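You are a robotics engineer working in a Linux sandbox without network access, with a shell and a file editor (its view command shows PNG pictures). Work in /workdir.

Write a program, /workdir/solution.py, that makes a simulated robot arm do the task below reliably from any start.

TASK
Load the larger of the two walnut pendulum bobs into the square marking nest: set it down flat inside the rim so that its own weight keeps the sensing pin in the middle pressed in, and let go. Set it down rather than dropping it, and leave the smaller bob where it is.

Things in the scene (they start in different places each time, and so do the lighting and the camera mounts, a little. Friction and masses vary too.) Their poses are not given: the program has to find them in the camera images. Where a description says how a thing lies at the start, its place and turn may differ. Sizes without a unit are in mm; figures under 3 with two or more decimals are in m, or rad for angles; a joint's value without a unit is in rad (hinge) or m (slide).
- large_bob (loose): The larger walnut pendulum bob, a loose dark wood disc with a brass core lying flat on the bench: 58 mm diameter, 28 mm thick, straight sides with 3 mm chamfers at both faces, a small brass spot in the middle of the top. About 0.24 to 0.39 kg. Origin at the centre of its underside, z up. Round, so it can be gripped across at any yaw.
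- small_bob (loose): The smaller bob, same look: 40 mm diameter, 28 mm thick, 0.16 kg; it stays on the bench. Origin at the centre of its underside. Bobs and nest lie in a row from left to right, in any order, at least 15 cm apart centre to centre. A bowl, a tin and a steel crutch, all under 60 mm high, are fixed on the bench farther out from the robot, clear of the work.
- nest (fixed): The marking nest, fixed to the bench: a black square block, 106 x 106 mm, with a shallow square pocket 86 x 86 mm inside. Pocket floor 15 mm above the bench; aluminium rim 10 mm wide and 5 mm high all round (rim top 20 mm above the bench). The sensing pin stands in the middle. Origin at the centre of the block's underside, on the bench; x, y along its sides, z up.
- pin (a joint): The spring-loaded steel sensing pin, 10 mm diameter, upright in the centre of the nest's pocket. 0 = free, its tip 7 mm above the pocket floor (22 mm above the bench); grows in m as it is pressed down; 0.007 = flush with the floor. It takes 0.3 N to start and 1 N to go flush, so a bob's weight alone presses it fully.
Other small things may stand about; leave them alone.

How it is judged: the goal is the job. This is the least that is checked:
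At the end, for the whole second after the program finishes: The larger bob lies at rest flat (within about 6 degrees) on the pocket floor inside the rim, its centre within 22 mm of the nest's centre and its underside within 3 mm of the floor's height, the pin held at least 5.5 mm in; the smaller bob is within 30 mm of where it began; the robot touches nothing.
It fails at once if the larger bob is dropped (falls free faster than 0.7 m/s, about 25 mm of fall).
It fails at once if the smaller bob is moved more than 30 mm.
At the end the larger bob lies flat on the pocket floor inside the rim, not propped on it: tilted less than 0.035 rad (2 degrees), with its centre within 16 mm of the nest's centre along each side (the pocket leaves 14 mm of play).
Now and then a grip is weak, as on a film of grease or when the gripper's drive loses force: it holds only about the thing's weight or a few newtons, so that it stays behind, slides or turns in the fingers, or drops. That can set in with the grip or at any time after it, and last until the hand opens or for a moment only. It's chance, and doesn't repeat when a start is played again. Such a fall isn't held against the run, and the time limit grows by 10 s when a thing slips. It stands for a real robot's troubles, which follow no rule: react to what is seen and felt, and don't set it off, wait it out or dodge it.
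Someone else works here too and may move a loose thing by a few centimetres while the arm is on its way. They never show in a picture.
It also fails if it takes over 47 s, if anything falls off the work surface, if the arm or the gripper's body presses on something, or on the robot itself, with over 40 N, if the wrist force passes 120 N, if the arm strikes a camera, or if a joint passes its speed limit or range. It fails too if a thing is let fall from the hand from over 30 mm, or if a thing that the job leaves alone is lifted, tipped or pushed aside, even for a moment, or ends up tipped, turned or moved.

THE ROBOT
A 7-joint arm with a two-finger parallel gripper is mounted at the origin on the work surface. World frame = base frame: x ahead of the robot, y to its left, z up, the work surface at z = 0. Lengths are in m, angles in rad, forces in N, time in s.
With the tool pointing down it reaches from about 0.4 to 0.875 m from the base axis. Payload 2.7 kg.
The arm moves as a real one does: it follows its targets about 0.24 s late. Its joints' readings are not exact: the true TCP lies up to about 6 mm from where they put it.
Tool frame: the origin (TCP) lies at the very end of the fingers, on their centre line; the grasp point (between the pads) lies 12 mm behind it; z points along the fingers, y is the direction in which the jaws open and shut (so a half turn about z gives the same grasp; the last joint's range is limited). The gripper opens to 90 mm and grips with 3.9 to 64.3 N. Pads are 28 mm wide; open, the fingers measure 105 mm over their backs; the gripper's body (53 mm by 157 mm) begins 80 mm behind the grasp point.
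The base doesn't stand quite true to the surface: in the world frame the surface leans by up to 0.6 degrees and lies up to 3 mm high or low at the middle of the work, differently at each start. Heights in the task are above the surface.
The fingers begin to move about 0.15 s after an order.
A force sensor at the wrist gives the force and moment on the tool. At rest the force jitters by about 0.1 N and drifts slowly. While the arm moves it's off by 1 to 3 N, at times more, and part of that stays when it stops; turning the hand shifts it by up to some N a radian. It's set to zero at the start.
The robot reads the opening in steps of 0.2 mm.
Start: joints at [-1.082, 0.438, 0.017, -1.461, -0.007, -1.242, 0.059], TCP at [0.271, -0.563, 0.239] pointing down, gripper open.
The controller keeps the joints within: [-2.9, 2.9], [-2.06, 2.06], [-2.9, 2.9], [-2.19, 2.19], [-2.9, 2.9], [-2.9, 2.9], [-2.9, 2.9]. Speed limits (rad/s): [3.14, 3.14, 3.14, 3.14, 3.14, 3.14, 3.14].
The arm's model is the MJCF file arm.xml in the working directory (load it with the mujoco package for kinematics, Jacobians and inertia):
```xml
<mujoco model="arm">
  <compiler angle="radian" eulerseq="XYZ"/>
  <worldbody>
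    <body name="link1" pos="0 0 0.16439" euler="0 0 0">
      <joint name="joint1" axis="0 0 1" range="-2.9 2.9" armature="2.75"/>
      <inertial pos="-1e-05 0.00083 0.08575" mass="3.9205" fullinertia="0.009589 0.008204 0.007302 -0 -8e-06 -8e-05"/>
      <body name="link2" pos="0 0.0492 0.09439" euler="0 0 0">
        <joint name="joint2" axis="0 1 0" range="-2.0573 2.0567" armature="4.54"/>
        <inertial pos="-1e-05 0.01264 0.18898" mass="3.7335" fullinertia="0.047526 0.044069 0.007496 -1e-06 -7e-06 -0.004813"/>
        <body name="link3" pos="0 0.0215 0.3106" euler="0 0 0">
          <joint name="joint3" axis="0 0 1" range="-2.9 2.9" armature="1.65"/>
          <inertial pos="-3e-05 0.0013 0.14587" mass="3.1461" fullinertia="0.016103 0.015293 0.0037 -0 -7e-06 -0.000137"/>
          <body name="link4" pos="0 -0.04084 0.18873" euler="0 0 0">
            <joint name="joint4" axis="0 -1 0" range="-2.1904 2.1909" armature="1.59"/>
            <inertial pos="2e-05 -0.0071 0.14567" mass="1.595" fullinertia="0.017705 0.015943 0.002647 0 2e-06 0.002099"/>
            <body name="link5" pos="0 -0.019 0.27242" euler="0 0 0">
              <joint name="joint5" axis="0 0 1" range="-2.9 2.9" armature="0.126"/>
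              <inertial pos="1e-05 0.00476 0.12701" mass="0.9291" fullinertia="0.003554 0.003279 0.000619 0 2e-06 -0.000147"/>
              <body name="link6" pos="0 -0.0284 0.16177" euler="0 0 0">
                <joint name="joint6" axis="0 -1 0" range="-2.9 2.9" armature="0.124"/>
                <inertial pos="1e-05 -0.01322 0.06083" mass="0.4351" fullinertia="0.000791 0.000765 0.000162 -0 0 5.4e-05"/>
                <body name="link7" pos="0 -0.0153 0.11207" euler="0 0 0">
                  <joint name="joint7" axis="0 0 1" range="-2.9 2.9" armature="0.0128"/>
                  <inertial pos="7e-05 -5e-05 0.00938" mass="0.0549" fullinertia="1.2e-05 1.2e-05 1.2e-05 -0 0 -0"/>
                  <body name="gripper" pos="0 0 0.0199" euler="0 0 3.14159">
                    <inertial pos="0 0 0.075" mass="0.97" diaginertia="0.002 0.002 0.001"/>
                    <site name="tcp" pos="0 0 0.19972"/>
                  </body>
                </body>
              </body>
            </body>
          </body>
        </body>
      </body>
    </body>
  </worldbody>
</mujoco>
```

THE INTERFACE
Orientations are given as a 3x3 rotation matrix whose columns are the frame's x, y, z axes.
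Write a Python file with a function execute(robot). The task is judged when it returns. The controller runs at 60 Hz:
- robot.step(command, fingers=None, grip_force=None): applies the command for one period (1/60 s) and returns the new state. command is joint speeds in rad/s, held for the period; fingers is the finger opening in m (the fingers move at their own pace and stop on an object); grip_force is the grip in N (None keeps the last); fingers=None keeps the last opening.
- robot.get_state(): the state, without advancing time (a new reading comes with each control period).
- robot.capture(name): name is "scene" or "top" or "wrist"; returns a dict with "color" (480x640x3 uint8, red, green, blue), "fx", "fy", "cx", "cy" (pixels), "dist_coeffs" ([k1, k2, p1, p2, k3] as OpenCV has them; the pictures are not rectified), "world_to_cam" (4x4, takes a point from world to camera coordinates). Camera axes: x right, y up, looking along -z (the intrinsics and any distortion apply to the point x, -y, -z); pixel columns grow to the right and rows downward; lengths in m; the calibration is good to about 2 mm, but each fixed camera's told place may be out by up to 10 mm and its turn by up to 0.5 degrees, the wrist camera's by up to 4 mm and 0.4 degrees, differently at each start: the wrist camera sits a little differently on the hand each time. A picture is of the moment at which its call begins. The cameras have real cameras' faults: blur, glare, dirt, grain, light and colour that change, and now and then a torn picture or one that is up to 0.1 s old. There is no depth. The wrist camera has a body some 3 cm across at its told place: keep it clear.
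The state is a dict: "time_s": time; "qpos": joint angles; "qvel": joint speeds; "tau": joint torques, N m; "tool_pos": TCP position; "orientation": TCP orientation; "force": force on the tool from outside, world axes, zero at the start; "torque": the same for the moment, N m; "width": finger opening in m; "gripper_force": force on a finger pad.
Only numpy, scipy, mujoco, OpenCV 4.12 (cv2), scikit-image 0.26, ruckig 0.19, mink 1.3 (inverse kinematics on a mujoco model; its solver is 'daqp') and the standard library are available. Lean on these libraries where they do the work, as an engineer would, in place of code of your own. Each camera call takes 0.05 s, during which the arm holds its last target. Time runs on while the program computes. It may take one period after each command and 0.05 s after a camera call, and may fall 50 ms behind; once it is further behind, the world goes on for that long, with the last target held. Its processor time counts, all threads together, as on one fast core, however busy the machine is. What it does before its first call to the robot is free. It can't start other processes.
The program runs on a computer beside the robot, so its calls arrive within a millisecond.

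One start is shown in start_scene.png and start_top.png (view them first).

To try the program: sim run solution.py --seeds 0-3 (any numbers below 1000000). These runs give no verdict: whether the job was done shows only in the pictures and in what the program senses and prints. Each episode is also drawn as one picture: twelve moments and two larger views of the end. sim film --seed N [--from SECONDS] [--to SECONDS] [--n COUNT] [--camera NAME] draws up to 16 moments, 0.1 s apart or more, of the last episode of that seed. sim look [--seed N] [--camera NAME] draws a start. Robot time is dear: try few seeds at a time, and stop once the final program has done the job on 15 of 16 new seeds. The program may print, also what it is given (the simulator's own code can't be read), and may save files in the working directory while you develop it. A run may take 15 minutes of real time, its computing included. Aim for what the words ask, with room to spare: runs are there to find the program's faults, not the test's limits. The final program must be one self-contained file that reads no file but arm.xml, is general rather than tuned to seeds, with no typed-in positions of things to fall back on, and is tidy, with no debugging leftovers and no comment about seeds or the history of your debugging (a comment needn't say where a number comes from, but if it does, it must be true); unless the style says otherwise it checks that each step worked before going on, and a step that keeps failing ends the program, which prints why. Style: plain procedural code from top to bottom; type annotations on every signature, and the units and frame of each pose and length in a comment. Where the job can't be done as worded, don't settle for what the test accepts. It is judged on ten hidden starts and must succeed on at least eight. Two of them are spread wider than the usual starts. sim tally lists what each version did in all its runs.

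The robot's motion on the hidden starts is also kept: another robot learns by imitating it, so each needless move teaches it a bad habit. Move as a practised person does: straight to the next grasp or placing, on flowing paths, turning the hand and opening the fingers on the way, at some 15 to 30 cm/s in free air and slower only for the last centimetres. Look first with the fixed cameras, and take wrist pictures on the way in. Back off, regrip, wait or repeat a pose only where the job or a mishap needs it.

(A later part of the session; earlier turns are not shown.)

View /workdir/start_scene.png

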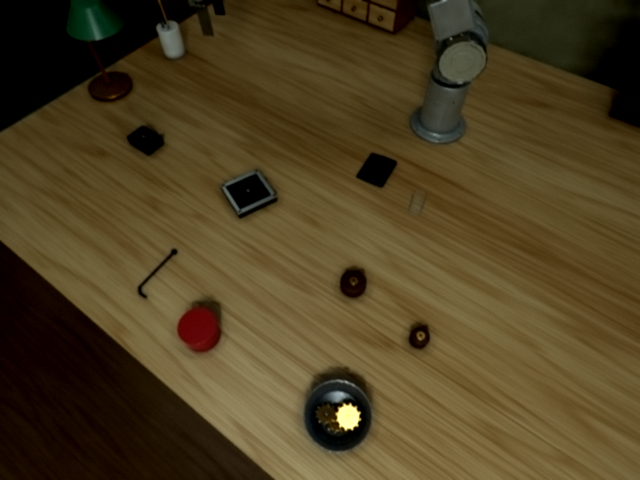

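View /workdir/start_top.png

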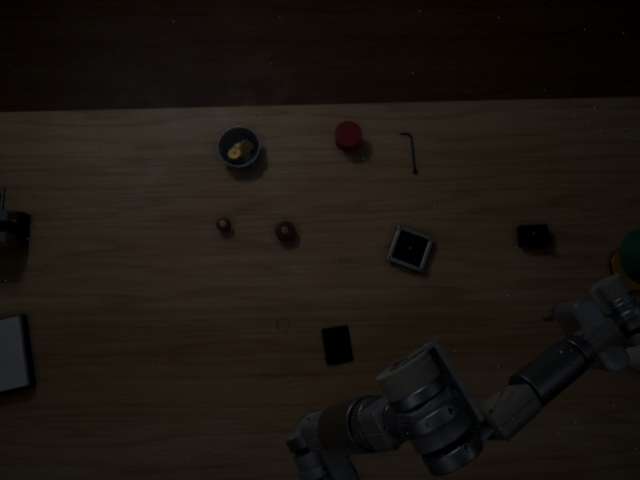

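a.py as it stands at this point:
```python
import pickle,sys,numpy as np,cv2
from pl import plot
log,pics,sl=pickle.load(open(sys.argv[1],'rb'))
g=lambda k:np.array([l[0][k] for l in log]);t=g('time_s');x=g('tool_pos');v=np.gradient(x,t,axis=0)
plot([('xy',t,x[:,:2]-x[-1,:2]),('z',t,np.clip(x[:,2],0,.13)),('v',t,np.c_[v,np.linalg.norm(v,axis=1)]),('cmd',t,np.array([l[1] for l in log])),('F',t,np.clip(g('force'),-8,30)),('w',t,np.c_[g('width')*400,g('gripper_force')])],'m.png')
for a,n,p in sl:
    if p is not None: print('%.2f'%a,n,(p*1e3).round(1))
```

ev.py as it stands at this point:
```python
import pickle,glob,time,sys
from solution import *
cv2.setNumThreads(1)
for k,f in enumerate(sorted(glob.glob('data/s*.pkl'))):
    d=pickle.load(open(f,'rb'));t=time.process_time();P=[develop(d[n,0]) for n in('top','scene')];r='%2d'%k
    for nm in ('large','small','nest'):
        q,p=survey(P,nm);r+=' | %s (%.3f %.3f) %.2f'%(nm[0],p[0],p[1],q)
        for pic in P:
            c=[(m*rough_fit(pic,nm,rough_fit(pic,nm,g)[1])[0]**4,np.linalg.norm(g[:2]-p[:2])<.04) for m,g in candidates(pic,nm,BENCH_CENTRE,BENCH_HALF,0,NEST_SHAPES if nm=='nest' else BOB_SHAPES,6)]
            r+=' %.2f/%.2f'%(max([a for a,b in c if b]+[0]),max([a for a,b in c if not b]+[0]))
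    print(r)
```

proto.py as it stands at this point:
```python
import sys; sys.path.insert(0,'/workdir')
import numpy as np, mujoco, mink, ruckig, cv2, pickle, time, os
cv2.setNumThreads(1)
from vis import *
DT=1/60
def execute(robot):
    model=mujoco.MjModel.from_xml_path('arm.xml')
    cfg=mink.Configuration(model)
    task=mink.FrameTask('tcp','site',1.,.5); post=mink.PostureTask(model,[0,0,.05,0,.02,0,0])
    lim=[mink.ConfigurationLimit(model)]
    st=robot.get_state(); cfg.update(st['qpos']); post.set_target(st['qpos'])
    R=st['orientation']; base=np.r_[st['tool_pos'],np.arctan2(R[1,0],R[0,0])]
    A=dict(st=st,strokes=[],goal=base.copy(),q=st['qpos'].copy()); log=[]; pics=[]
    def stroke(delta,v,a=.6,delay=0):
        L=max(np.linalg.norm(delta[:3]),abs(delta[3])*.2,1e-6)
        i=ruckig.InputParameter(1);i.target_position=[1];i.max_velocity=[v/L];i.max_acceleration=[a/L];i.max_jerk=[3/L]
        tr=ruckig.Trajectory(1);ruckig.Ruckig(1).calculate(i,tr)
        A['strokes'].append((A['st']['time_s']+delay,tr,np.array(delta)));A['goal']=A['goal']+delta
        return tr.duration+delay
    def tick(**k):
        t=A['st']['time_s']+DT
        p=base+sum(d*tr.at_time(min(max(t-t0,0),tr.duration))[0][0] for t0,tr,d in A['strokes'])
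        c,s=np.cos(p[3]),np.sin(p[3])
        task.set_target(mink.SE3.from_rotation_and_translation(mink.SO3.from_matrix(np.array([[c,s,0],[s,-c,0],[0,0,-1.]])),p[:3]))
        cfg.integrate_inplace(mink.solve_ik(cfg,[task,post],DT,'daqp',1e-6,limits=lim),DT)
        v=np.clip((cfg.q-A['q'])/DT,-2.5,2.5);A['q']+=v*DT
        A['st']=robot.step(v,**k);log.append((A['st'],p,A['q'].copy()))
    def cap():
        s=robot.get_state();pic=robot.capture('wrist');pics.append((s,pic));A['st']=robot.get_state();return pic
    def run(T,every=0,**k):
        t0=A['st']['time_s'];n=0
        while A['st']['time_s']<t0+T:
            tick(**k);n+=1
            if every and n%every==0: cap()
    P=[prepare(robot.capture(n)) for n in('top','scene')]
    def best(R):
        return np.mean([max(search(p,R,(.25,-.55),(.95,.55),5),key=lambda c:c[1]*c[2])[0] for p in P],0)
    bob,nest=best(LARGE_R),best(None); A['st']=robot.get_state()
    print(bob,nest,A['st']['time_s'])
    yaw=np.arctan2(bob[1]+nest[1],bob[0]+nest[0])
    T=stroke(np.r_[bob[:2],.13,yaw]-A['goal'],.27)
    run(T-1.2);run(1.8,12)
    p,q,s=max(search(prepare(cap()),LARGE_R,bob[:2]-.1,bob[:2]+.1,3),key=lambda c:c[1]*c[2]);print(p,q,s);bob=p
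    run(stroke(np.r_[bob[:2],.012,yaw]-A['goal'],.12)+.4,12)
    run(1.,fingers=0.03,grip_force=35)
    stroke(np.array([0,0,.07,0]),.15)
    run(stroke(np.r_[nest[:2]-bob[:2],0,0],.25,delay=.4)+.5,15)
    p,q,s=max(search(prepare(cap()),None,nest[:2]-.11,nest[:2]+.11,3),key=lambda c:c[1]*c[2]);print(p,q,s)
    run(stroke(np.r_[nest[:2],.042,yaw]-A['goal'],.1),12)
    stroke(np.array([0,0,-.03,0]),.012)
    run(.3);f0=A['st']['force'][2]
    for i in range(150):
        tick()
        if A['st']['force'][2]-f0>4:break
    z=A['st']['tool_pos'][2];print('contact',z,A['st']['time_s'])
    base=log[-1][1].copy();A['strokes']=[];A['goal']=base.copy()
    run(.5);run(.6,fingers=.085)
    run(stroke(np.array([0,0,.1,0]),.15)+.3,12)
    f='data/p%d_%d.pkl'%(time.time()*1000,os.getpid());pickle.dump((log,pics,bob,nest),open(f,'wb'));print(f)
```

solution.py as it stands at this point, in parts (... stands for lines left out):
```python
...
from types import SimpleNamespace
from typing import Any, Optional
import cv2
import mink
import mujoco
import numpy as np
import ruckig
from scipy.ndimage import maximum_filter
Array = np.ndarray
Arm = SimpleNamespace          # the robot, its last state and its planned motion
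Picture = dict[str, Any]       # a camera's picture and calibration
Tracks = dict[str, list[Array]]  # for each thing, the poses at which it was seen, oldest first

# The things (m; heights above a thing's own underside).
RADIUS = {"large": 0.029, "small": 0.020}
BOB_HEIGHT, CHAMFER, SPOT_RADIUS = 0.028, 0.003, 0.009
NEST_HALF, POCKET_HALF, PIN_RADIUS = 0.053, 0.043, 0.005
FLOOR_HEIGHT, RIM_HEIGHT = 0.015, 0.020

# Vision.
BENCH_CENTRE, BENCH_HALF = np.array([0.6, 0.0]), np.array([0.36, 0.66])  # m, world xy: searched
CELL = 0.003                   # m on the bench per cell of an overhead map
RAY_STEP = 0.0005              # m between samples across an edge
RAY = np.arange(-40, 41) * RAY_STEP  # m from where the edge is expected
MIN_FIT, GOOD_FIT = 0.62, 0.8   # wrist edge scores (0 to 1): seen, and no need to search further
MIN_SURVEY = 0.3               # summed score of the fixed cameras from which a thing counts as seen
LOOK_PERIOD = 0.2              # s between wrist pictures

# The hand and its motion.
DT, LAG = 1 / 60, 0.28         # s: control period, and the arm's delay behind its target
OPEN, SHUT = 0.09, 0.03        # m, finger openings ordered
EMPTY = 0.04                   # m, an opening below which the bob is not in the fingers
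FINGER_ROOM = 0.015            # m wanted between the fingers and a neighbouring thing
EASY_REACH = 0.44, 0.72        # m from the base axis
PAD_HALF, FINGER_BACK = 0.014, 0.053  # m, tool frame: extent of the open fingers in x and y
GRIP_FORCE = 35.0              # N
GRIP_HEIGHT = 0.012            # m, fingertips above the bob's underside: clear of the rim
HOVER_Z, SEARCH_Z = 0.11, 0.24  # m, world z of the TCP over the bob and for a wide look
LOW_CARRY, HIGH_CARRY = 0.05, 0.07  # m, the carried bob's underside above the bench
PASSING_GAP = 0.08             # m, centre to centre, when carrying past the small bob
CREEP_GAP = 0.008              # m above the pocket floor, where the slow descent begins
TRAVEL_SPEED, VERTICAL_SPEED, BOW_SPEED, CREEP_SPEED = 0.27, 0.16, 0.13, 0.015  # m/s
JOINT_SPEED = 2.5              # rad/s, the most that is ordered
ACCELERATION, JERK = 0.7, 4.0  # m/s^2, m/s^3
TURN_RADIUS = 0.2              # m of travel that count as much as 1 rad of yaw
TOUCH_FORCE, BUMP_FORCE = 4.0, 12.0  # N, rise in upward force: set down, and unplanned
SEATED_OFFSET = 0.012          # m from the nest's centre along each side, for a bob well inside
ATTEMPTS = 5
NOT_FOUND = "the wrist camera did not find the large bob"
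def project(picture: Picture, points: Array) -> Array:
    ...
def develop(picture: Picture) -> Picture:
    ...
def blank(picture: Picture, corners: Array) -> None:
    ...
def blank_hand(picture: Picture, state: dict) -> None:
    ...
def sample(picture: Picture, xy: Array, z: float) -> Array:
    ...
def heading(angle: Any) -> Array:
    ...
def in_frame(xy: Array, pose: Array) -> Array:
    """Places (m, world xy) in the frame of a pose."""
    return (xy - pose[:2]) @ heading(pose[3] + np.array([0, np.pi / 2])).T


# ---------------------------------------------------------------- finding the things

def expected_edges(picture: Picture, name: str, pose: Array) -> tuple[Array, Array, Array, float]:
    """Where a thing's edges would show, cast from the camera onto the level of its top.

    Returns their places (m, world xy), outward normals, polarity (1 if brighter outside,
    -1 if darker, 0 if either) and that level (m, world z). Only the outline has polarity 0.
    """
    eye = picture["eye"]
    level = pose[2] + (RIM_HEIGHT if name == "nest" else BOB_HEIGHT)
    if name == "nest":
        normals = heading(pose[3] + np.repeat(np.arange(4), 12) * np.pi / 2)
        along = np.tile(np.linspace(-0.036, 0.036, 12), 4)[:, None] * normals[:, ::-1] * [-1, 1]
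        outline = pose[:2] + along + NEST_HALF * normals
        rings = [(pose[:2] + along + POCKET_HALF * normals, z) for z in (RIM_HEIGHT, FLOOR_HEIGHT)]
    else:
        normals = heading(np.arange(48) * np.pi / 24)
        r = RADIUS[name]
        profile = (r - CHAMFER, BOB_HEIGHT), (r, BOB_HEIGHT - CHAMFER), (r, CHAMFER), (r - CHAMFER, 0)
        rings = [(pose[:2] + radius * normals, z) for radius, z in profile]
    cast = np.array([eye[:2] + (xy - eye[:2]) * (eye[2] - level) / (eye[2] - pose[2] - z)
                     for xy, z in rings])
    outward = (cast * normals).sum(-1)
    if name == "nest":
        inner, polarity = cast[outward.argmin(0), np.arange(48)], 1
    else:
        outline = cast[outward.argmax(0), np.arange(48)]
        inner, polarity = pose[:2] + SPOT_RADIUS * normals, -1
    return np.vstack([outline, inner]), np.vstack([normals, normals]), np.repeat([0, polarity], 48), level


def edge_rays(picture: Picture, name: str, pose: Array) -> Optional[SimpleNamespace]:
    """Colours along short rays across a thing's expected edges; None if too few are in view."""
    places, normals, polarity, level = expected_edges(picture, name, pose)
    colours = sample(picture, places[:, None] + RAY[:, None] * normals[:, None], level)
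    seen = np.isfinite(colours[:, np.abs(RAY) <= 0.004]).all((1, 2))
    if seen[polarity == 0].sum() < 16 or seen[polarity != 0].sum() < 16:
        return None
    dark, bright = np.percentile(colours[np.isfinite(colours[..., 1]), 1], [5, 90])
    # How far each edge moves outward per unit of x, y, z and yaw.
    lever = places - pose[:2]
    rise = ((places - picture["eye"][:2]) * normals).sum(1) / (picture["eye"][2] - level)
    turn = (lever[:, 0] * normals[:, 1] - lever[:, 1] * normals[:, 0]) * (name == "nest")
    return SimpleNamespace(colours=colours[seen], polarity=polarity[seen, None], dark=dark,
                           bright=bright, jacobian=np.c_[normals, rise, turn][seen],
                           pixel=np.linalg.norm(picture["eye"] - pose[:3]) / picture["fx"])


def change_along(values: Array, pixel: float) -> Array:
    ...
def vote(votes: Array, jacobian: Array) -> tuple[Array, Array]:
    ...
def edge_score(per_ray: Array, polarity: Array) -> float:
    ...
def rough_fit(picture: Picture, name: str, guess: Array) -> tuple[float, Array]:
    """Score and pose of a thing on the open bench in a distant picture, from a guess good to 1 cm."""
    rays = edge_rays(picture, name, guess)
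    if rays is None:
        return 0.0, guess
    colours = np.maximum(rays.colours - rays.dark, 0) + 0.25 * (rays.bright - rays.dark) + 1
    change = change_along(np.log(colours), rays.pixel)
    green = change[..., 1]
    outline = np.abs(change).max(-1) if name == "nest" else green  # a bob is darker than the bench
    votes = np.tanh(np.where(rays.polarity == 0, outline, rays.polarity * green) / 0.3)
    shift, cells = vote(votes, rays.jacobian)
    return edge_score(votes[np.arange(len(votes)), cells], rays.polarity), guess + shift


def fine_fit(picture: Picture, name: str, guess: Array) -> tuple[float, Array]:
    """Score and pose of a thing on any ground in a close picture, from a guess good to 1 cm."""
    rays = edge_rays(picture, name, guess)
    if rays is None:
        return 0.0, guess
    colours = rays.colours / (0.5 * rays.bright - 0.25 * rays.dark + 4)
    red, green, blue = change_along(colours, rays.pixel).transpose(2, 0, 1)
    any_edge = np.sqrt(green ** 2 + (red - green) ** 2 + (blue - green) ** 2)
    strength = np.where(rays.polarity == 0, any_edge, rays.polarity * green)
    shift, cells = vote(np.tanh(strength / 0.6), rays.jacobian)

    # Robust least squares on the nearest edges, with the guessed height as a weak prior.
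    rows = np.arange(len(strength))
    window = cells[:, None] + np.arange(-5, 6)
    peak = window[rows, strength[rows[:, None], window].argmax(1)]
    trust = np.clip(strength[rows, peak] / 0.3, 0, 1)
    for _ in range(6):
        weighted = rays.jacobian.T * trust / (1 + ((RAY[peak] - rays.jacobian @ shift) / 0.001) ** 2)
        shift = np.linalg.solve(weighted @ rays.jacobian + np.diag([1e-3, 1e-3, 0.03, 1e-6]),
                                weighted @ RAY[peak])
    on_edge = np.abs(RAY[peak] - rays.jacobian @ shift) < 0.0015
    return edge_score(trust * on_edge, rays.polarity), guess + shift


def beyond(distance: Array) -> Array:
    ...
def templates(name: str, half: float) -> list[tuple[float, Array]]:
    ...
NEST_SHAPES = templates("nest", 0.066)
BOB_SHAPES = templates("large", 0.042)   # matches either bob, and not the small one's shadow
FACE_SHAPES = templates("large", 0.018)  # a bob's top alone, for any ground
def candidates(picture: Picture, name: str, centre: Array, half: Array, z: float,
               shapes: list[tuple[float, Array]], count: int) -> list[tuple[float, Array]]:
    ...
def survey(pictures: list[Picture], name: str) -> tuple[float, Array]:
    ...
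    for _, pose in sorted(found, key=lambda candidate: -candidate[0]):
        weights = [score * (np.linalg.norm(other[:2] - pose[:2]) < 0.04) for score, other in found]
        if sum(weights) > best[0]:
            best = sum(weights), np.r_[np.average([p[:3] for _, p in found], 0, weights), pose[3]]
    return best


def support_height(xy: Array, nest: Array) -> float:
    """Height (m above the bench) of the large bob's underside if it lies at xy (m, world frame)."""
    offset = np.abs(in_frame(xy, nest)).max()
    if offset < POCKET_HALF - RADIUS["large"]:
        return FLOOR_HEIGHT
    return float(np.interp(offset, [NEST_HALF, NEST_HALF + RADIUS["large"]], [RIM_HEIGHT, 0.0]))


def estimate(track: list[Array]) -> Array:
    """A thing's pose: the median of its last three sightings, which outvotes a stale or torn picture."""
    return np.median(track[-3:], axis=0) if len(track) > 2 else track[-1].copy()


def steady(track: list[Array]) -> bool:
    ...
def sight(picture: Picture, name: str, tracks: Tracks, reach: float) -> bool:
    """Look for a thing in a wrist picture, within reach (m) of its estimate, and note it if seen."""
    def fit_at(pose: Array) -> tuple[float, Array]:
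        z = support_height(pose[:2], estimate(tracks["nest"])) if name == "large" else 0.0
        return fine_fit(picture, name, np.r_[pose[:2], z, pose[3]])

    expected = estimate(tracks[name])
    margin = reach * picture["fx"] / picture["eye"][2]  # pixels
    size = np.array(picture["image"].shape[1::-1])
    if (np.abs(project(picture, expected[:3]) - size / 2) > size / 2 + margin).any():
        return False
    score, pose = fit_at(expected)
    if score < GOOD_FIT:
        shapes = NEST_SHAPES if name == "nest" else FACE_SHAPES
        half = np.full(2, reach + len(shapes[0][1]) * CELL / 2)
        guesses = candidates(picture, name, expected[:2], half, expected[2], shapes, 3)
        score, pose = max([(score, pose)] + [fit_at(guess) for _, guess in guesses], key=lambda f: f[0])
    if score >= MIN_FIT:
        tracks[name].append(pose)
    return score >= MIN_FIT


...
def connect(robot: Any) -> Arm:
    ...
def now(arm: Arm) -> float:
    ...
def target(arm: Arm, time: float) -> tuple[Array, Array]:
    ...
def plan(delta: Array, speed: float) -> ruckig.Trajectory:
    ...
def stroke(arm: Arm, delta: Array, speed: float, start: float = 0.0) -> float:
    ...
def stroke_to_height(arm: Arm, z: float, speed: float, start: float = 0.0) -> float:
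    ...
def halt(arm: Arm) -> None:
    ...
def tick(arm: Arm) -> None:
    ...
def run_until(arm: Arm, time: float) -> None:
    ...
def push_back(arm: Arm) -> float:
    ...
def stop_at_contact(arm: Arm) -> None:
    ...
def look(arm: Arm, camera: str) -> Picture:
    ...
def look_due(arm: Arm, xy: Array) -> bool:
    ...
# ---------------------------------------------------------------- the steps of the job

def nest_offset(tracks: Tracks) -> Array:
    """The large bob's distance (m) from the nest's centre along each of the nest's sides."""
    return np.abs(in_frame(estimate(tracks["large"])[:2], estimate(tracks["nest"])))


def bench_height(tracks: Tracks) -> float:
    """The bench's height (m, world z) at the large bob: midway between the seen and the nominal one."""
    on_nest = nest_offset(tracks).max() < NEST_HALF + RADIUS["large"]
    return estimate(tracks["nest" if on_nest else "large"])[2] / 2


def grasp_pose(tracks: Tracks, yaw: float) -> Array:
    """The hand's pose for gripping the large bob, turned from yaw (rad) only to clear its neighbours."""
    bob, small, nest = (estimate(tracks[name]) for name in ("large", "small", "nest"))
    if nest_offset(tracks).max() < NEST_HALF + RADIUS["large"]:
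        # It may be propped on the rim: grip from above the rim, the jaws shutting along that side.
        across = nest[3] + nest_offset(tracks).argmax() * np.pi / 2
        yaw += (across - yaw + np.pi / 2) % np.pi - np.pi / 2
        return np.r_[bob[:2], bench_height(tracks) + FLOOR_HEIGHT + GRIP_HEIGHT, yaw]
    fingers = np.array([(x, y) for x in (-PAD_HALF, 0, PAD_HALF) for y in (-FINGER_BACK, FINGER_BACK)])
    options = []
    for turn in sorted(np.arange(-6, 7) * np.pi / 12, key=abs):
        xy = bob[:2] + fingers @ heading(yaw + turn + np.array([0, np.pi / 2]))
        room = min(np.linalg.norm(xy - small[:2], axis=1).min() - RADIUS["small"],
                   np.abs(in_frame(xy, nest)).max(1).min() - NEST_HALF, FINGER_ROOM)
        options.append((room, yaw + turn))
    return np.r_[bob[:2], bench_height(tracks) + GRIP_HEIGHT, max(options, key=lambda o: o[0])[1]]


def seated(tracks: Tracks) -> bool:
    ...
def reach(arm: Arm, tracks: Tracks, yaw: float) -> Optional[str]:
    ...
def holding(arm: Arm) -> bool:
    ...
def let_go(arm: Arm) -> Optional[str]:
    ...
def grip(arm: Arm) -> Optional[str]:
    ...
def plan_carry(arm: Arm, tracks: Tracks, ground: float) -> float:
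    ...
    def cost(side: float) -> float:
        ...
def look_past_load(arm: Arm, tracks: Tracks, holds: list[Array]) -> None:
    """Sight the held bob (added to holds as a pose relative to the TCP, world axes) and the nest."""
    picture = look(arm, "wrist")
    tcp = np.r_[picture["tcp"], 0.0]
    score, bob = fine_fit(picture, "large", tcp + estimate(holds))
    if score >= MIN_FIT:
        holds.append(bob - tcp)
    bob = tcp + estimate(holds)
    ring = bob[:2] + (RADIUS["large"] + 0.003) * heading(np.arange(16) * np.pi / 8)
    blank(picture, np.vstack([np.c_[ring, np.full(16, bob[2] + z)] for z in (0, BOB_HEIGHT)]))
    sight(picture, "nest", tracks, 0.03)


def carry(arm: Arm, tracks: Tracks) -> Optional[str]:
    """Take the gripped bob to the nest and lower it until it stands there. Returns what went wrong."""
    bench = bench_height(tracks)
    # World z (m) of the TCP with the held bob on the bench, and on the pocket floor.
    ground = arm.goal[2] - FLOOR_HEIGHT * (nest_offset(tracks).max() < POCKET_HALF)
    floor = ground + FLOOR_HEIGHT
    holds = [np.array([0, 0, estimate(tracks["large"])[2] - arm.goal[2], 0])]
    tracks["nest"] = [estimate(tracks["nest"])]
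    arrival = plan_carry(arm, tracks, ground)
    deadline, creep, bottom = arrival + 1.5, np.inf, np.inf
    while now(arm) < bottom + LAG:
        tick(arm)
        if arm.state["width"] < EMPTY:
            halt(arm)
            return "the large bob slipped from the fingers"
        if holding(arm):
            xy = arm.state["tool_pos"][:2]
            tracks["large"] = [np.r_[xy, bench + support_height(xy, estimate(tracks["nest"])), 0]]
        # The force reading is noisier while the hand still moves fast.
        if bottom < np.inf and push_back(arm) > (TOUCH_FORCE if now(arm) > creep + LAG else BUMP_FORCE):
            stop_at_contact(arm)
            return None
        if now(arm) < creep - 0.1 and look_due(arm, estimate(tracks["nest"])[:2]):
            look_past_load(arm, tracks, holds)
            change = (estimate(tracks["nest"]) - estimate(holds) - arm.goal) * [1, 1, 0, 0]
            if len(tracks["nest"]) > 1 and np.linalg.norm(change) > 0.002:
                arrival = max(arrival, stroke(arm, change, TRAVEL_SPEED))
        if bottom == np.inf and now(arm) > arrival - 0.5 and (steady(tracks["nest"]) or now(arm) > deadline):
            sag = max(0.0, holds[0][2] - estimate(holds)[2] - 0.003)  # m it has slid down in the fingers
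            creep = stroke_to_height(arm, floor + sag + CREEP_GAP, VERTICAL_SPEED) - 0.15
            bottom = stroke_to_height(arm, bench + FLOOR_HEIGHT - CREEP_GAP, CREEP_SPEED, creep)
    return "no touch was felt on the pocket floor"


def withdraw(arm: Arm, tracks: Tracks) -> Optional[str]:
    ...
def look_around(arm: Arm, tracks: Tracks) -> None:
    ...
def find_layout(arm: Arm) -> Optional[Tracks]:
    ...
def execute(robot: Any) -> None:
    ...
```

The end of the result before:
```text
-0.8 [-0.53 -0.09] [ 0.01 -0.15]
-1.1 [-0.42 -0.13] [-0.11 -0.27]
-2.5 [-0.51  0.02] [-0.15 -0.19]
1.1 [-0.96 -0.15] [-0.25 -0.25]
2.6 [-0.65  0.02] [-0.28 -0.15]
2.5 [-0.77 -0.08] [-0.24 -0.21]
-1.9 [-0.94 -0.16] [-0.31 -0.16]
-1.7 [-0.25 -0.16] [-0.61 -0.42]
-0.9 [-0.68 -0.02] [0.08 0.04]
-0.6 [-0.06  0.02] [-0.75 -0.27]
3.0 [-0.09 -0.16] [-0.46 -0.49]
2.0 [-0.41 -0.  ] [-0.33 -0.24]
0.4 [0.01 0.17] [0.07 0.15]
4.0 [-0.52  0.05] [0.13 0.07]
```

```bash
cd /workdir; python - <<'E'
s=open('solution.py').read()
def rep(a,b):
    global s
    assert s.count(a)==1,(s.count(a),a)
    s=s.replace(a,b)
rep("        r = RADIUS[name]\n","        r = RADIUS[name] - OUTLINE_INSET\n")
rep("LOOK_PERIOD =","OUTLINE_INSET = 0.0004         # m by which a bob's outline shows inside its radius\nLOOK_PERIOD =")
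rep('np.linalg.norm(change) > 0.002:','np.linalg.norm(change) > 0.001:')
open('solution.py','w').write(s)
E
cat > inj.py <<'E'
import sys; sys.path.insert(0,'/workdir')
import numpy as np, solution as S, dev
def misplace(robot,d):
    orig=S.stroke_to_height;done=[]
    c0=S.carry;T={}
    def carry(arm,tr): T['t']=tr;T['n']=T.get('n',0)+1;T['in']=True;r=c0(arm,tr);T['in']=False;return r
    S.carry=carry
    lp=S.look_past_load
    def look(arm,tr,holds):
        lp(arm,tr,holds)
        if T['n']==1:
            n=S.estimate(tr['nest']);holds[:]=[holds[0]]+[np.r_[-d*S.heading(n[3]),holds[0][2],0]]*3
    S.look_past_load=look
    dev.execute(robot)
def drop(robot,after):
    c0=S.carry;T={};t0=S.tick
    def carry(arm,tr): T.setdefault('t',S.now(arm));return c0(arm,tr)
    def tick(arm):
        if 't' in T and T['t']+after<S.now(arm)<T['t']+after+.2:
            f=arm.fingers;arm.fingers=.07;t0(arm);arm.fingers=f
        else:t0(arm)
    S.carry=carry;S.tick=tick
    dev.execute(robot)
E
for v in "a misplace .022" "b misplace .045" "c misplace .064" "d drop 1.1"; do set -- $v; printf "import sys; sys.path.insert(0,'/workdir')\nimport inj\ndef execute(robot): inj.$2(robot,$3)\n" > inj_$1.py; done
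sim run inj_a.py --seeds 20; sim run inj_b.py --seeds 21;  sim run inj_c.py --seeds 22; sim run inj_d.py --seeds 15
```

```text
seed 20: ran (16.87 s, 0.18 s of it while the program computed)
  peaks (forces smoothed over 0.04 s; joint_speed as a share of its limit): {'wrist_N': 9.18, 'joint_speed': 0.21}; upsets: ['large_bob was moved 26 mm at 3.0 s']
  printed:
    At 9.9 s the large bob was not seen seated in the pocket.
    Done at 15.6 s: the large bob lies in the nest.
    reach 4.82 | grip 5.28 z12.8 | carry 8.52 z35.4 | let_go 8.75 | withdraw 9.92 | let_go 9.93 | reach 11.28 | grip 11.75 z29.4 | carry 14.13 z28.8 | let_go 14.37 | withdraw 15.57
    offset [1.7 0.3] dz 16.9 missed [(3.2, 'l')] maxgap 0.067
    data/d1799215227068_29348.pkl
seed 20 drawn, picture: /workdir/pics/film_38_20.png
1 run
seed 21: ran (17.63 s, 0.18 s of it while the program computed)
  peaks (forces smoothed over 0.04 s; joint_speed as a share of its limit): {'wrist_N': 15.1, 'joint_speed': 0.44}
  printed:
    At 8.9 s the large bob was not seen seated in the pocket.
    Done at 16.3 s: the large bob lies in the nest.
    reach 3.40 | grip 3.87 z13.5 | carry 7.50 z31.7 | let_go 7.73 | withdraw 8.92 | let_go 8.93 | reach 10.55 | grip 11.02 z29.2 | carry 14.87 z24.7 | let_go 15.10 | withdraw 16.33
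    offset [ 0.5 -0.8] dz 15.8 missed [] maxgap 0.067
    data/d1799215243972_31491.pkl
seed 21 drawn, picture: /workdir/pics/film_39_21.png
1 run
seed 22: ran (28.33 s, 0.3 s of it while the program computed)
  peaks (forces smoothed over 0.04 s; joint_speed as a share of its limit): {'wrist_N': 10.26, 'joint_speed': 0.19}
  printed:
    At 9.1 s the large bob was not seen seated in the pocket.
    At 11.9 s the wrist camera did not find the large bob.
    At 16.4 s the wrist camera did not find the large bob.
    At 21.0 s the wrist camera did not find the large bob.
    At 25.6 s the wrist camera did not find the large bob.
    Stopped: the wrist camera did not find the large bob, and trying again did not help.
    reach 2.67 | grip 3.13 z11.3 | carry 7.52 z28.5 | let_go 7.75 | withdraw 9.12 | let_go 9.13 | reach 11.88 | let_go 11.90 | look_around 13.30 | reach 16.38 | let_go 16.40 | look_around 17.90 | reach 20.97 | let_go 20.98 | look_around 22.48 | reach 25.55 | let_go 25.57 | look_around 26.97
    offset [80.7 -0.6] dz -3.6 missed [(8.6, 'l'), (8.8, 'l'), (9.3, 'l'), (9.6, 'l'), (9.8, 'l'), (10.1, 'l'), (10.3, 'l'), (10.8, 'l'), (11.1, 'l'), (11.3, 'l'), (11.6, 'l'), (11.8, 'l'), (13.5, 'l'), (13.8, 'l'), (14.0, 'l'), (14.3, 'l'), (14.5, 'l'), (14.8, 'l'), (15.0, 'l'), (15.3, 'l'), (15.5, 'l'), (15.8, 'l'), (16.1, 'l'), (16.3, 'l'), (17.8, 'l'), (18.1, 'l'), (18.4, 'l'), (18.6, 'l'), (18.9, 'l'), (19.1, 'l'), (19.4, 'l'), (19.6, 'l'), (19.9, 'l'), (20.1, 'l'), (20.4, 'l'), (20.6, 'l'), (20.9, 'l'), (22.3, 'l'), (22.7, 'l'), (23.0, 'l'), (23.2, 'l'), (23.5, 'l'), (23.8, 'l'), (24.0, 'l'), (24.3, 'l'), (24.6, 'l'), (25.1, 'l'), (25.3, 'l')] maxgap 0.217
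    data/d1799215271657_1336.pkl
seed 22 drawn, picture: /workdir/pics/film_40_22.png
1 run
seed 15: ran (16.82 s, 0.19 s of it while the program computed)
  peaks (forces smoothed over 0.04 s; joint_speed as a share of its limit): {'wrist_N': 16.87, 'joint_speed': 0.22}
  printed:
    At 7.2 s the large bob slipped from the fingers.
    Done at 15.5 s: the large bob lies in the nest.
    reach 5.01 | grip 5.47 z13.6 | carry 7.22 z64.7 | let_go 7.69 | reach 10.07 | grip 10.54 z13.8 | carry 14.09 z29.2 | let_go 14.32 | withdraw 15.53
    offset [ 2.6 -2. ] dz 10.6 missed [(7.7, 'l'), (8.0, 'l'), (8.2, 'l'), (8.5, 'l')] maxgap 0.067
    data/d1799215287841_5564.pkl
seed 15 drawn, picture: /workdir/pics/film_41_15.png
1 run
```

```bash
cd /workdir; cat > w2.py <<'E'
import pickle,sys,numpy as np,cv2
log,pics,sl=pickle.load(open(sys.argv[1],'rb'));ims=[]
for t in map(float,sys.argv[2:]):
    s,p,n=min(pics,key=lambda q:abs(q[0]['time_s']-t));im=p['color'].copy();cv2.putText(im,'%.2f'%s['time_s'],(5,20),0,.7,(255,255,0),2);ims.append(im)
cv2.imwrite('m2.png',np.vstack([np.hstack(ims[i:i+3]) for i in range(0,len(ims),3)])[...,::-1])
E
python w2.py data/d1799215271657_1336.pkl 8.3 8.6 9.1 10.1 11.5 13.2; python a.py data/d1799215243972_31491.pkl | tail -40
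```

View /workdir/m2.png

View /workdir/m.png

```text
2.07 large [ 6.435e+02 -2.366e+02  1.000e-01  0.000e+00]
2.33 large [ 643.2 -236.7    1.3    0. ]
2.60 large [ 643.  -236.5    1.4    0. ]
2.87 large [ 643.  -236.5    1.9    0. ]
3.13 large [ 643.  -236.5    2.3    0. ]
5.98 nest [ 587.3  200.6   -2.3 1084.8]
6.25 nest [ 586.7  199.4    1.3 1077.6]
6.52 nest [5.8620e+02 2.0010e+02 5.0000e-01 1.0778e+03]
8.30 nest [ 585.6  199.5    1.5 1089.9]
8.30 large [608.9 240.4  18.4   0. ]
8.55 nest [ 586.   200.     3.4 1084.1]
8.55 large [608.7 240.4  17.8   0. ]
8.80 nest [5.8600e+02 2.0040e+02 8.0000e-01 1.0749e+03]
8.80 large [608.6 240.6  17.8   0. ]
9.05 large [608.5 240.5  17.4   0. ]
9.05 small [575.8  38.5   7.3   0. ]
9.30 large [608.5 240.7  17.5   0. ]
9.30 small [574.5  36.8   4.2   0. ]
9.55 nest [ 581.7  192.2    1.1 1074.1]
9.55 large [608.8 240.9  18.    0. ]
9.55 small [572.3  35.3  -0.    0. ]
9.80 nest [5.9260e+02 2.1370e+02 7.0000e-01 1.0741e+03]
9.80 large [608.7 241.3  17.9   0. ]
10.05 nest [ 581.   192.6    1.5 1086.1]
10.05 large [609.3 242.1  19.6   0. ]
10.30 large [609.1 242.6  20.4   0. ]
12.03 nest [ 585.6  201.4   -1.6 1078.2]
12.28 nest [ 585.7  201.6   -0.  1072.1]
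12.53 nest [ 5.8570e+02  2.0180e+02 -2.0000e-01  1.0774e+03]
15.67 nest [ 585.8  202.1    4.  1080.4]
15.67 large [586.4 201.2  14.1   0. ]
15.92 nest [ 5.8580e+02  2.0160e+02 -1.0000e-01  1.0802e+03]
15.92 large [587.2 202.1  16.9   0. ]
16.18 nest [ 5.8570e+02  2.0180e+02 -8.0000e-01  1.0761e+03]
16.18 large [586.7 201.9  15.7   0. ]
```

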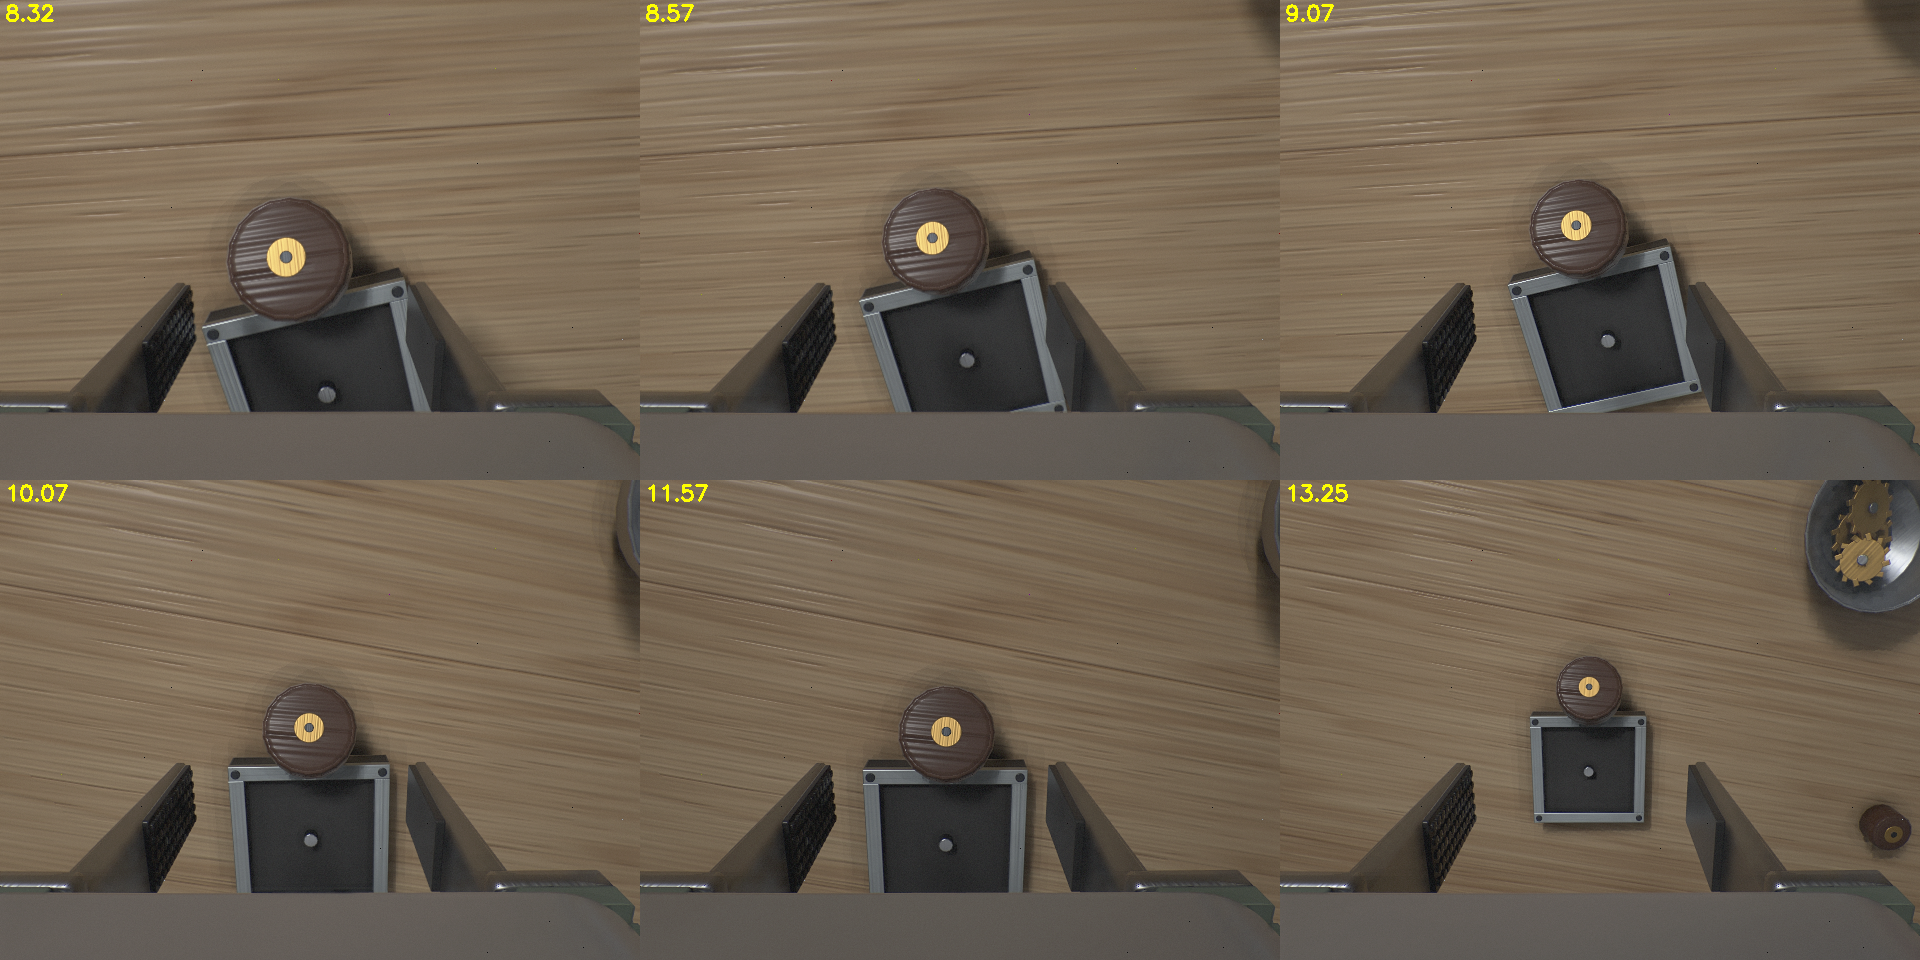

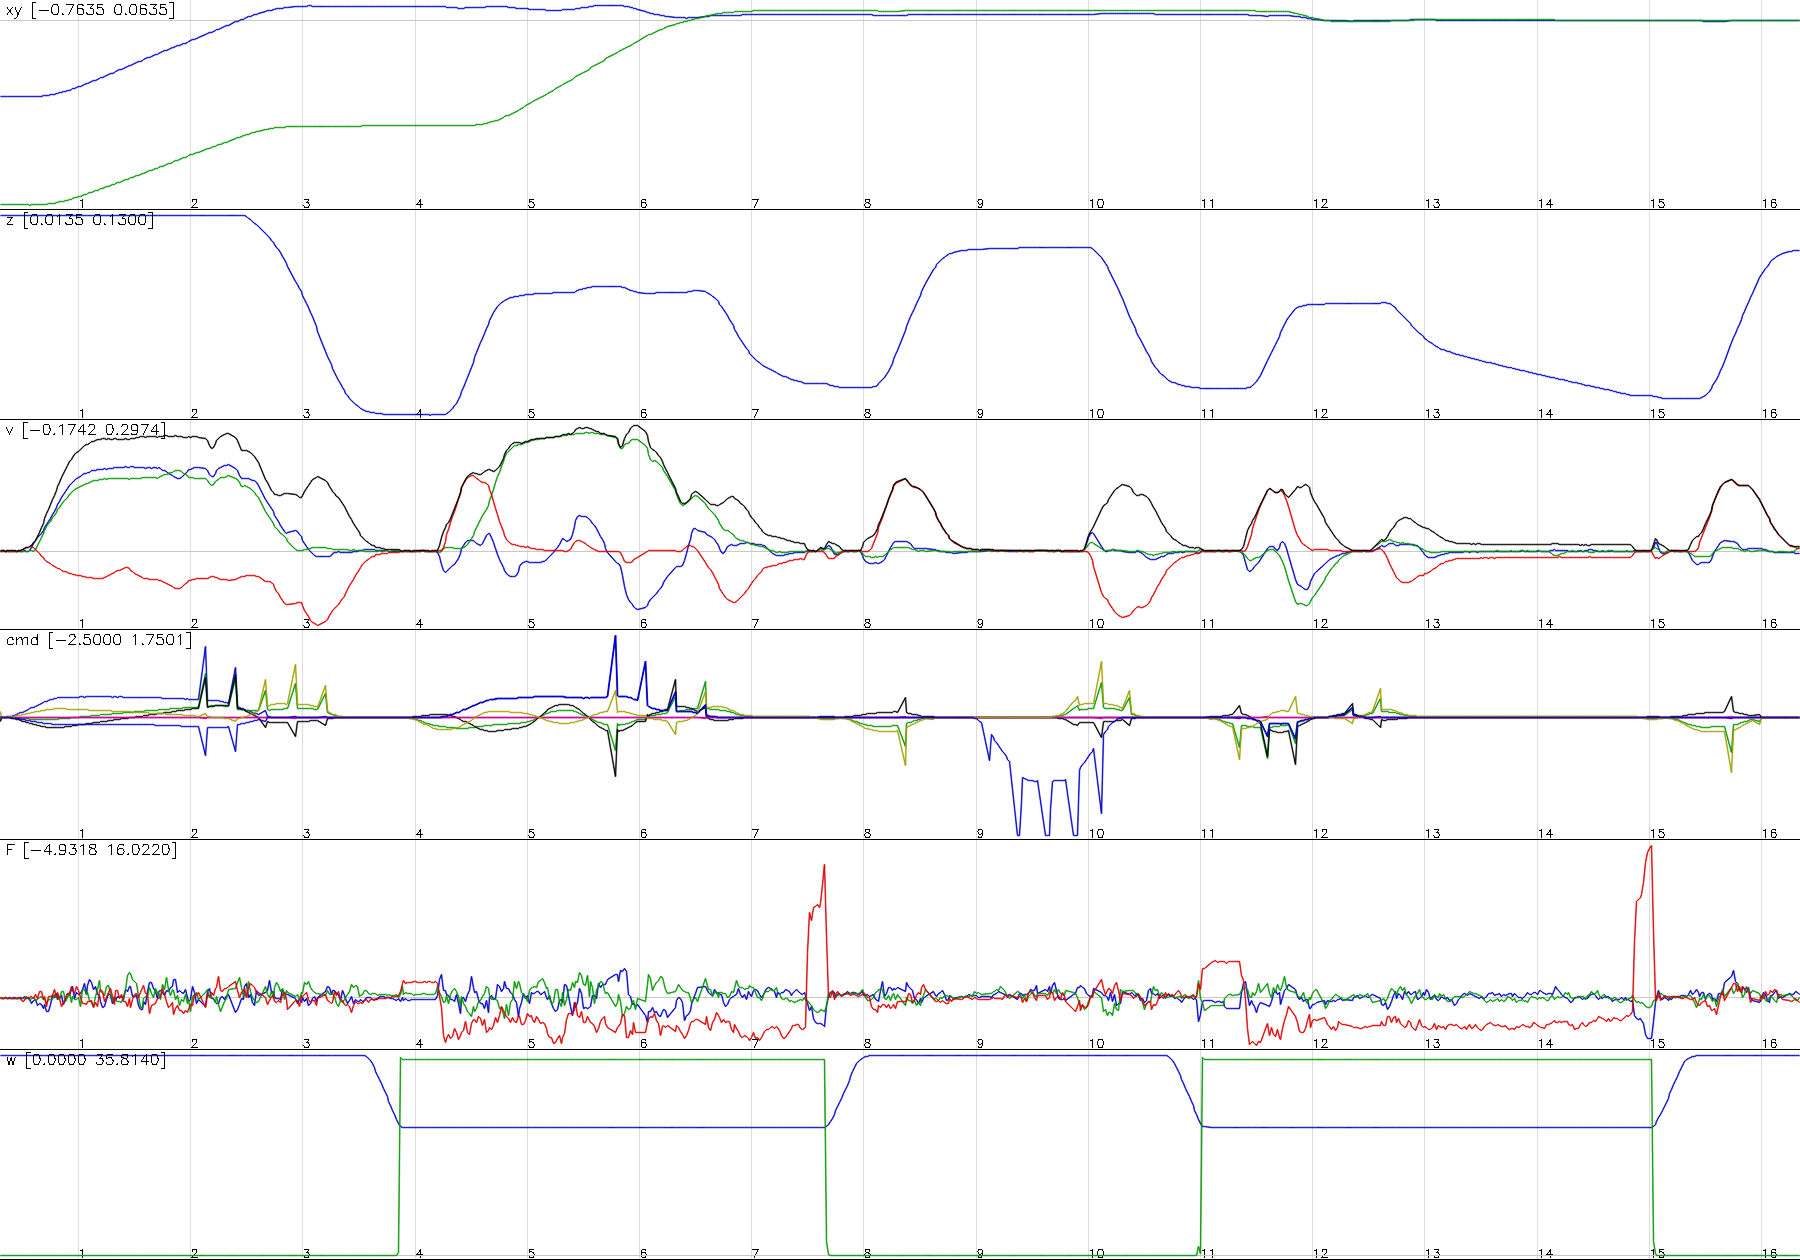

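```bash
cd /workdir; python - <<'E'
s=open('solution.py').read()
def rep(a,b):
    global s
    assert s.count(a)==1,(s.count(a),a)
    s=s.replace(a,b)
a=s.index('def expected_edges');b=s.index('    colours = sample(picture, places[:, None]')
s=s[:a]+'''def expected_edges(picture: Picture, name: str, pose: Array, lean: Array) -> tuple[Array, Array, float]:
    """Where a thing's edges would show, cast from the camera onto the level of its top.

    A bob is tipped about its middle by lean, a rotation vector (rad, world frame). Returns the places
    (m, world xy) and outward normals of the outline and then of as many points on the inner edge
    (pocket or brass spot), and that level (m, world z).
    """
    def cast(xy: Array, z: float) -> Array:  # m from the thing's origin, world axes
        middle = np.array([0, 0, BOB_HEIGHT / 2])
        points = pose[:3] + middle + (np.c_[xy, np.full(len(xy), z)] - middle) @ tipping.T
        return eye[:2] + (points[:, :2] - eye[:2]) * (eye[2] - level) / (eye[2] - points[:, 2:])

    def farthest(rings: list[Array], sense: int) -> Array:
        return np.array(rings)[(sense * np.array(rings) * normals).sum(-1).argmax(0), np.arange(RAYS)]

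    eye, tipping = picture["eye"], cv2.Rodrigues(lean)[0]
    level = pose[2] + (RIM_HEIGHT if name == "nest" else BOB_HEIGHT)
    if name == "nest":
        normals = heading(pose[3] + np.repeat(np.arange(4), RAYS // 4) * np.pi / 2)
        along = np.tile(np.linspace(-0.036, 0.036, RAYS // 4), 4)[:, None] * normals[:, ::-1] * [-1, 1]
        outline = cast(along + NEST_HALF * normals, RIM_HEIGHT)
        inner = farthest([cast(along + POCKET_HALF * normals, z) for z in (RIM_HEIGHT, FLOOR_HEIGHT)], -1)
    else:
        normals = heading(np.arange(RAYS) * 2 * np.pi / RAYS)
        r = RADIUS[name] - OUTLINE_INSET
        profile = (r - CHAMFER, BOB_HEIGHT), (r, BOB_HEIGHT - CHAMFER), (r, CHAMFER), (r - CHAMFER, 0)
        outline = farthest([cast(radius * normals, z) for radius, z in profile], 1)
        inner = cast(SPOT_RADIUS * normals, BOB_HEIGHT)
    return np.vstack([outline, inner]), np.vstack([normals, normals]), level


def edge_rays(picture: Picture, name: str, pose: Array, lean: Array) -> Optional[SimpleNamespace]:
    """Colours along short rays across a thing's expected edges; None if too few are in view."""
    places, normals, level = expected_edges(picture, name, pose, lean)
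    # 1 where it is brighter outside, -1 where darker, 0 on the outline, which may be either.
    polarity = np.repeat([0, 1 if name == "nest" else -1], RAYS)
'''+s[b:]
rep('''    rays = edge_rays(picture, name, guess)
    if rays is None:
        return 0.0, guess
    colours = np.maximum''','''    rays = edge_rays(picture, name, guess, UPRIGHT)
    if rays is None:
        return 0.0, guess
    colours = np.maximum''')
rep('def fine_fit(picture: Picture, name: str, guess: Array) ->','def fine_fit(picture: Picture, name: str, guess: Array, lean: Array) ->')
rep('rays = edge_rays(picture, name, guess)','rays = edge_rays(picture, name, guess, lean)')
rep('''    return edge_score(trust * on_edge''','''    normals = rays.jacobian[on_edge, :2]
    if np.linalg.eigvalsh(normals.T @ normals)[0] < 5:  # parallel edges alone leave the place open
        return 0.0, guess
    return edge_score(trust * on_edge''')
rep('fine_fit(picture, "large", tcp + estimate(holds))','fine_fit(picture, "large", tcp + estimate(holds), UPRIGHT)')
rep('RAY_STEP = 0.0005 ','RAYS = 48                      # points checked round an edge\nRAY_STEP = 0.0005 ')
rep('FLOOR_HEIGHT, RIM_HEIGHT = 0.015, 0.020\n','''FLOOR_HEIGHT, RIM_HEIGHT = 0.015, 0.020
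UPRIGHT = np.zeros(3)          # rad, rotation vector of a thing that lies flat
LEANS = 0.4, 0.55              # rad, tilts of a bob with one edge on the bench, leaning on the nest
''')
rep('''    def fit_at(pose: Array) -> tuple[float, Array]:
        z = support_height(pose[:2], estimate(tracks["nest"])) if name == "large" else 0.0
        return fine_fit(picture, name, np.r_[pose[:2], z, pose[3]])

''','''    def fit_at(pose: Array) -> tuple[float, Array]:
        rests = resting_ways(pose[:2], estimate(tracks["nest"])) if name == "large" else [(0.0, UPRIGHT)]
        return max((fine_fit(picture, name, np.r_[pose[:2], z, pose[3]], lean) for z, lean in rests),
                   key=lambda fit: fit[0])

''')
a=s.index('def support_height');b=s.index('def estimate')
s=s[:a]+'''def resting_ways(xy: Array, nest: Array) -> list[tuple[float, Array]]:
    """The ways the large bob may rest at xy (m, world frame): height above the bench (m) and lean."""
    local = in_frame(xy, nest)
    if np.abs(local).max() < POCKET_HALF - RADIUS["large"]:
        return [(FLOOR_HEIGHT, UPRIGHT)]
    if np.abs(local).max() <= NEST_HALF:
        return [(RIM_HEIGHT, UPRIGHT)]
    away = local - np.clip(local, -NEST_HALF, NEST_HALF)  # m, nest frame
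    if np.linalg.norm(away) > RADIUS["large"] + 0.015:
        return [(0.0, UPRIGHT)]
    axis = np.r_[heading(nest[3] + np.arctan2(away[1], away[0]) + np.pi / 2), 0]
    return [(0.0, UPRIGHT)] + [(RIM_HEIGHT / 2, tilt * axis) for tilt in LEANS]


'''+s[b:]
rep('''            xy = arm.state["tool_pos"][:2]
            tracks["large"] = [np.r_[xy, bench + support_height(xy, estimate(tracks["nest"])), 0]]
''','''            tracks["large"] = [np.r_[arm.state["tool_pos"][:2], bench, 0]]  # where to look if it drops
''')
rep('''def bench_height(tracks: Tracks) -> float:
    """The bench's height (m, world z) at the large bob: midway between the seen and the nominal one."""
    on_nest = nest_offset(tracks).max() < NEST_HALF + RADIUS["large"]
    return estimate(tracks["nest" if on_nest else "large"])[2] / 2
''','''def on_nest(tracks: Tracks) -> bool:
    """Whether the large bob lies in, on or against the nest."""
    return np.linalg.norm(np.maximum(nest_offset(tracks) - NEST_HALF, 0)) < RADIUS["large"] + 0.004


def bench_height(tracks: Tracks) -> float:
    """The bench's height (m, world z) at the large bob: midway between the seen and the nominal one."""
    return estimate(tracks["nest" if on_nest(tracks) else "large"])[2] / 2
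''')
a=s.index('    if nest_offset(tracks).max() < NEST_HALF + RADIUS["large"]:');b=s.index('    fingers = np.array([(x, y)')
s=s[:a]+'''    if on_nest(tracks):
        # It may be tilted: shut the jaws along the nest's side, across the tilt, and above the rim.
        across = nest[3] + nest_offset(tracks).argmax() * np.pi / 2
        yaw += (across - yaw + np.pi / 2) % np.pi - np.pi / 2
        height = np.interp(nest_offset(tracks).max() - NEST_HALF, [PAD_HALF, PAD_HALF + 0.012],
                           [RIM_HEIGHT + 0.006, GRIP_HEIGHT + 0.004])
        return np.r_[bob[:2], bench_height(tracks) + height, yaw]
'''+s[b:]
open('solution.py','w').write(s)
E
cat > replay.py <<'E'
import pickle,sys,time
from solution import *
log,pics,sl=pickle.load(open('data/d1799215271657_1336.pkl','rb'))
T={'nest':[[p for t,n,p in sl if n=='nest' and p is not None][2]],'large':[np.r_[[l[0] for l in log if l[0]['time_s']>7.5][0]['tool_pos'][:2],0,0]]}
for s,p,n in pics:
    if n=='wrist' and 8<s['time_s']<14:
        t=time.process_time();p=develop(p);blank_hand(p,s);r=sight(p,'large',T,.09);print('%.2f'%s['time_s'],r,T['large'][-1].round(4),nest_offset(T).round(4),on_nest(T),'%.3f'%(time.process_time()-t))
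E
python replay.py; python ev.py | awk '{print $1,$6,$13,$20}' | paste - - - -; sim run inj_c.py --seeds 22-23
```

```text
8.32 True [6.277e-01 3.260e-01 6.000e-04 0.000e+00] [0.0763 0.0012] True 0.050
8.57 True [0.6272 0.3256 0.0053 0.    ] [0.0758 0.0014] True 0.006
8.82 True [0.6273 0.3258 0.0055 0.    ] [0.076  0.0013] True 0.005
9.07 True [0.6273 0.3258 0.006  0.    ] [0.0759 0.0013] True 0.006
9.32 True [0.6274 0.3257 0.0062 0.    ] [0.076  0.0013] True 0.006
9.57 True [0.6273 0.3257 0.0058 0.    ] [0.0759 0.0014] True 0.006
9.82 True [0.6273 0.3258 0.0049 0.    ] [0.0759 0.0014] True 0.006
10.07 True [0.6273 0.3257 0.0042 0.    ] [0.0759 0.0014] True 0.006
10.32 True [0.627  0.3258 0.0035 0.    ] [0.0759 0.0013] True 0.006
10.57 True [0.627  0.3258 0.0037 0.    ] [0.0756 0.0012] True 0.006
10.82 True [0.6268 0.3258 0.0031 0.    ] [0.0756 0.0012] True 0.006
11.07 True [0.6272 0.3258 0.0044 0.    ] [0.0756 0.0012] True 0.006
11.32 True [0.6272 0.3259 0.004  0.    ] [0.0758 0.0012] True 0.006
11.57 True [0.6272 0.3259 0.0041 0.    ] [0.0758 0.0012] True 0.006
11.82 True [0.6271 0.3259 0.0039 0.    ] [0.0758 0.0012] True 0.006
13.25 True [0.6276 0.3265 0.0056 0.    ] [0.0758 0.0012] True 0.006
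13.52 True [ 0.6276  0.3268 -0.0021  0.    ] [0.0764 0.0006] True 0.006
13.78 True [0.6278 0.3265 0.0058 0.    ] [0.0764 0.0006] True 0.006
0 1.49 1.39 1.66	1 1.47 1.00 0.96	2 1.35 1.11 1.24	3 1.50 1.43 1.19
4 1.07 1.37 1.39	5 1.22 1.27 1.31	6 1.30 1.17 1.55	7 1.01 1.34 1.65
8 1.40 1.11 1.32	9 1.46 1.35 1.38	10 1.47 1.20 1.12	11 1.31 1.39 1.54
12 1.18 0.35 1.69	13 1.44 1.15 1.53	14 1.45 1.02 1.26	15 1.54 1.42 1.31
16 1.39 1.29 1.38	17 1.32 1.16 1.40	18 1.36 0.66 1.13	19 1.44 1.26 1.59
seed 22: ran (16.41 s, 0.19 s of it while the program computed)
  peaks (forces smoothed over 0.04 s; joint_speed as a share of its limit): {'wrist_N': 10.4, 'joint_speed': 0.19}
  printed:
    At 9.0 s the large bob was not seen seated in the pocket.
    Done at 15.1 s: the large bob lies in the nest.
    reach 2.69 | grip 3.16 z10.6 | carry 7.54 z27.9 | let_go 7.78 | withdraw 8.99 | let_go 9.01 | reach 10.44 | grip 10.91 z20.9 | carry 13.71 z36.2 | let_go 13.94 | withdraw 15.11
    offset [ 0.5 -0.5] dz 15.8 missed [] maxgap 0.067
    data/d1799215387334_7265.pkl
seed 23: ran (17.23 s, 0.2 s of it while the program computed)
  peaks (forces smoothed over 0.04 s; joint_speed as a share of its limit): {'wrist_N': 9.25, 'joint_speed': 0.44}; upsets: ['large_bob was moved 27 mm at 2.9 s']
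  printed:
    At 9.6 s the large bob was not seen seated in the pocket.
    Done at 15.9 s: the large bob lies in the nest.
    reach 4.80 | grip 5.27 z14.6 | carry 8.20 z36.3 | let_go 8.43 | withdraw 9.60 | let_go 9.62 | reach 11.30 | grip 11.77 z27.1 | carry 14.57 z42.2 | let_go 14.80 | withdraw 15.93
    offset [-1.7  0.2] dz 14.4 missed [(3.2, 'l'), (9.0, 'l')] maxgap 0.067
    data/d1799215388666_7266.pkl
seed 22 drawn, picture: /workdir/pics/film_43_22.png
seed 23 drawn, picture: /workdir/pics/film_43_23.png
2 run
```

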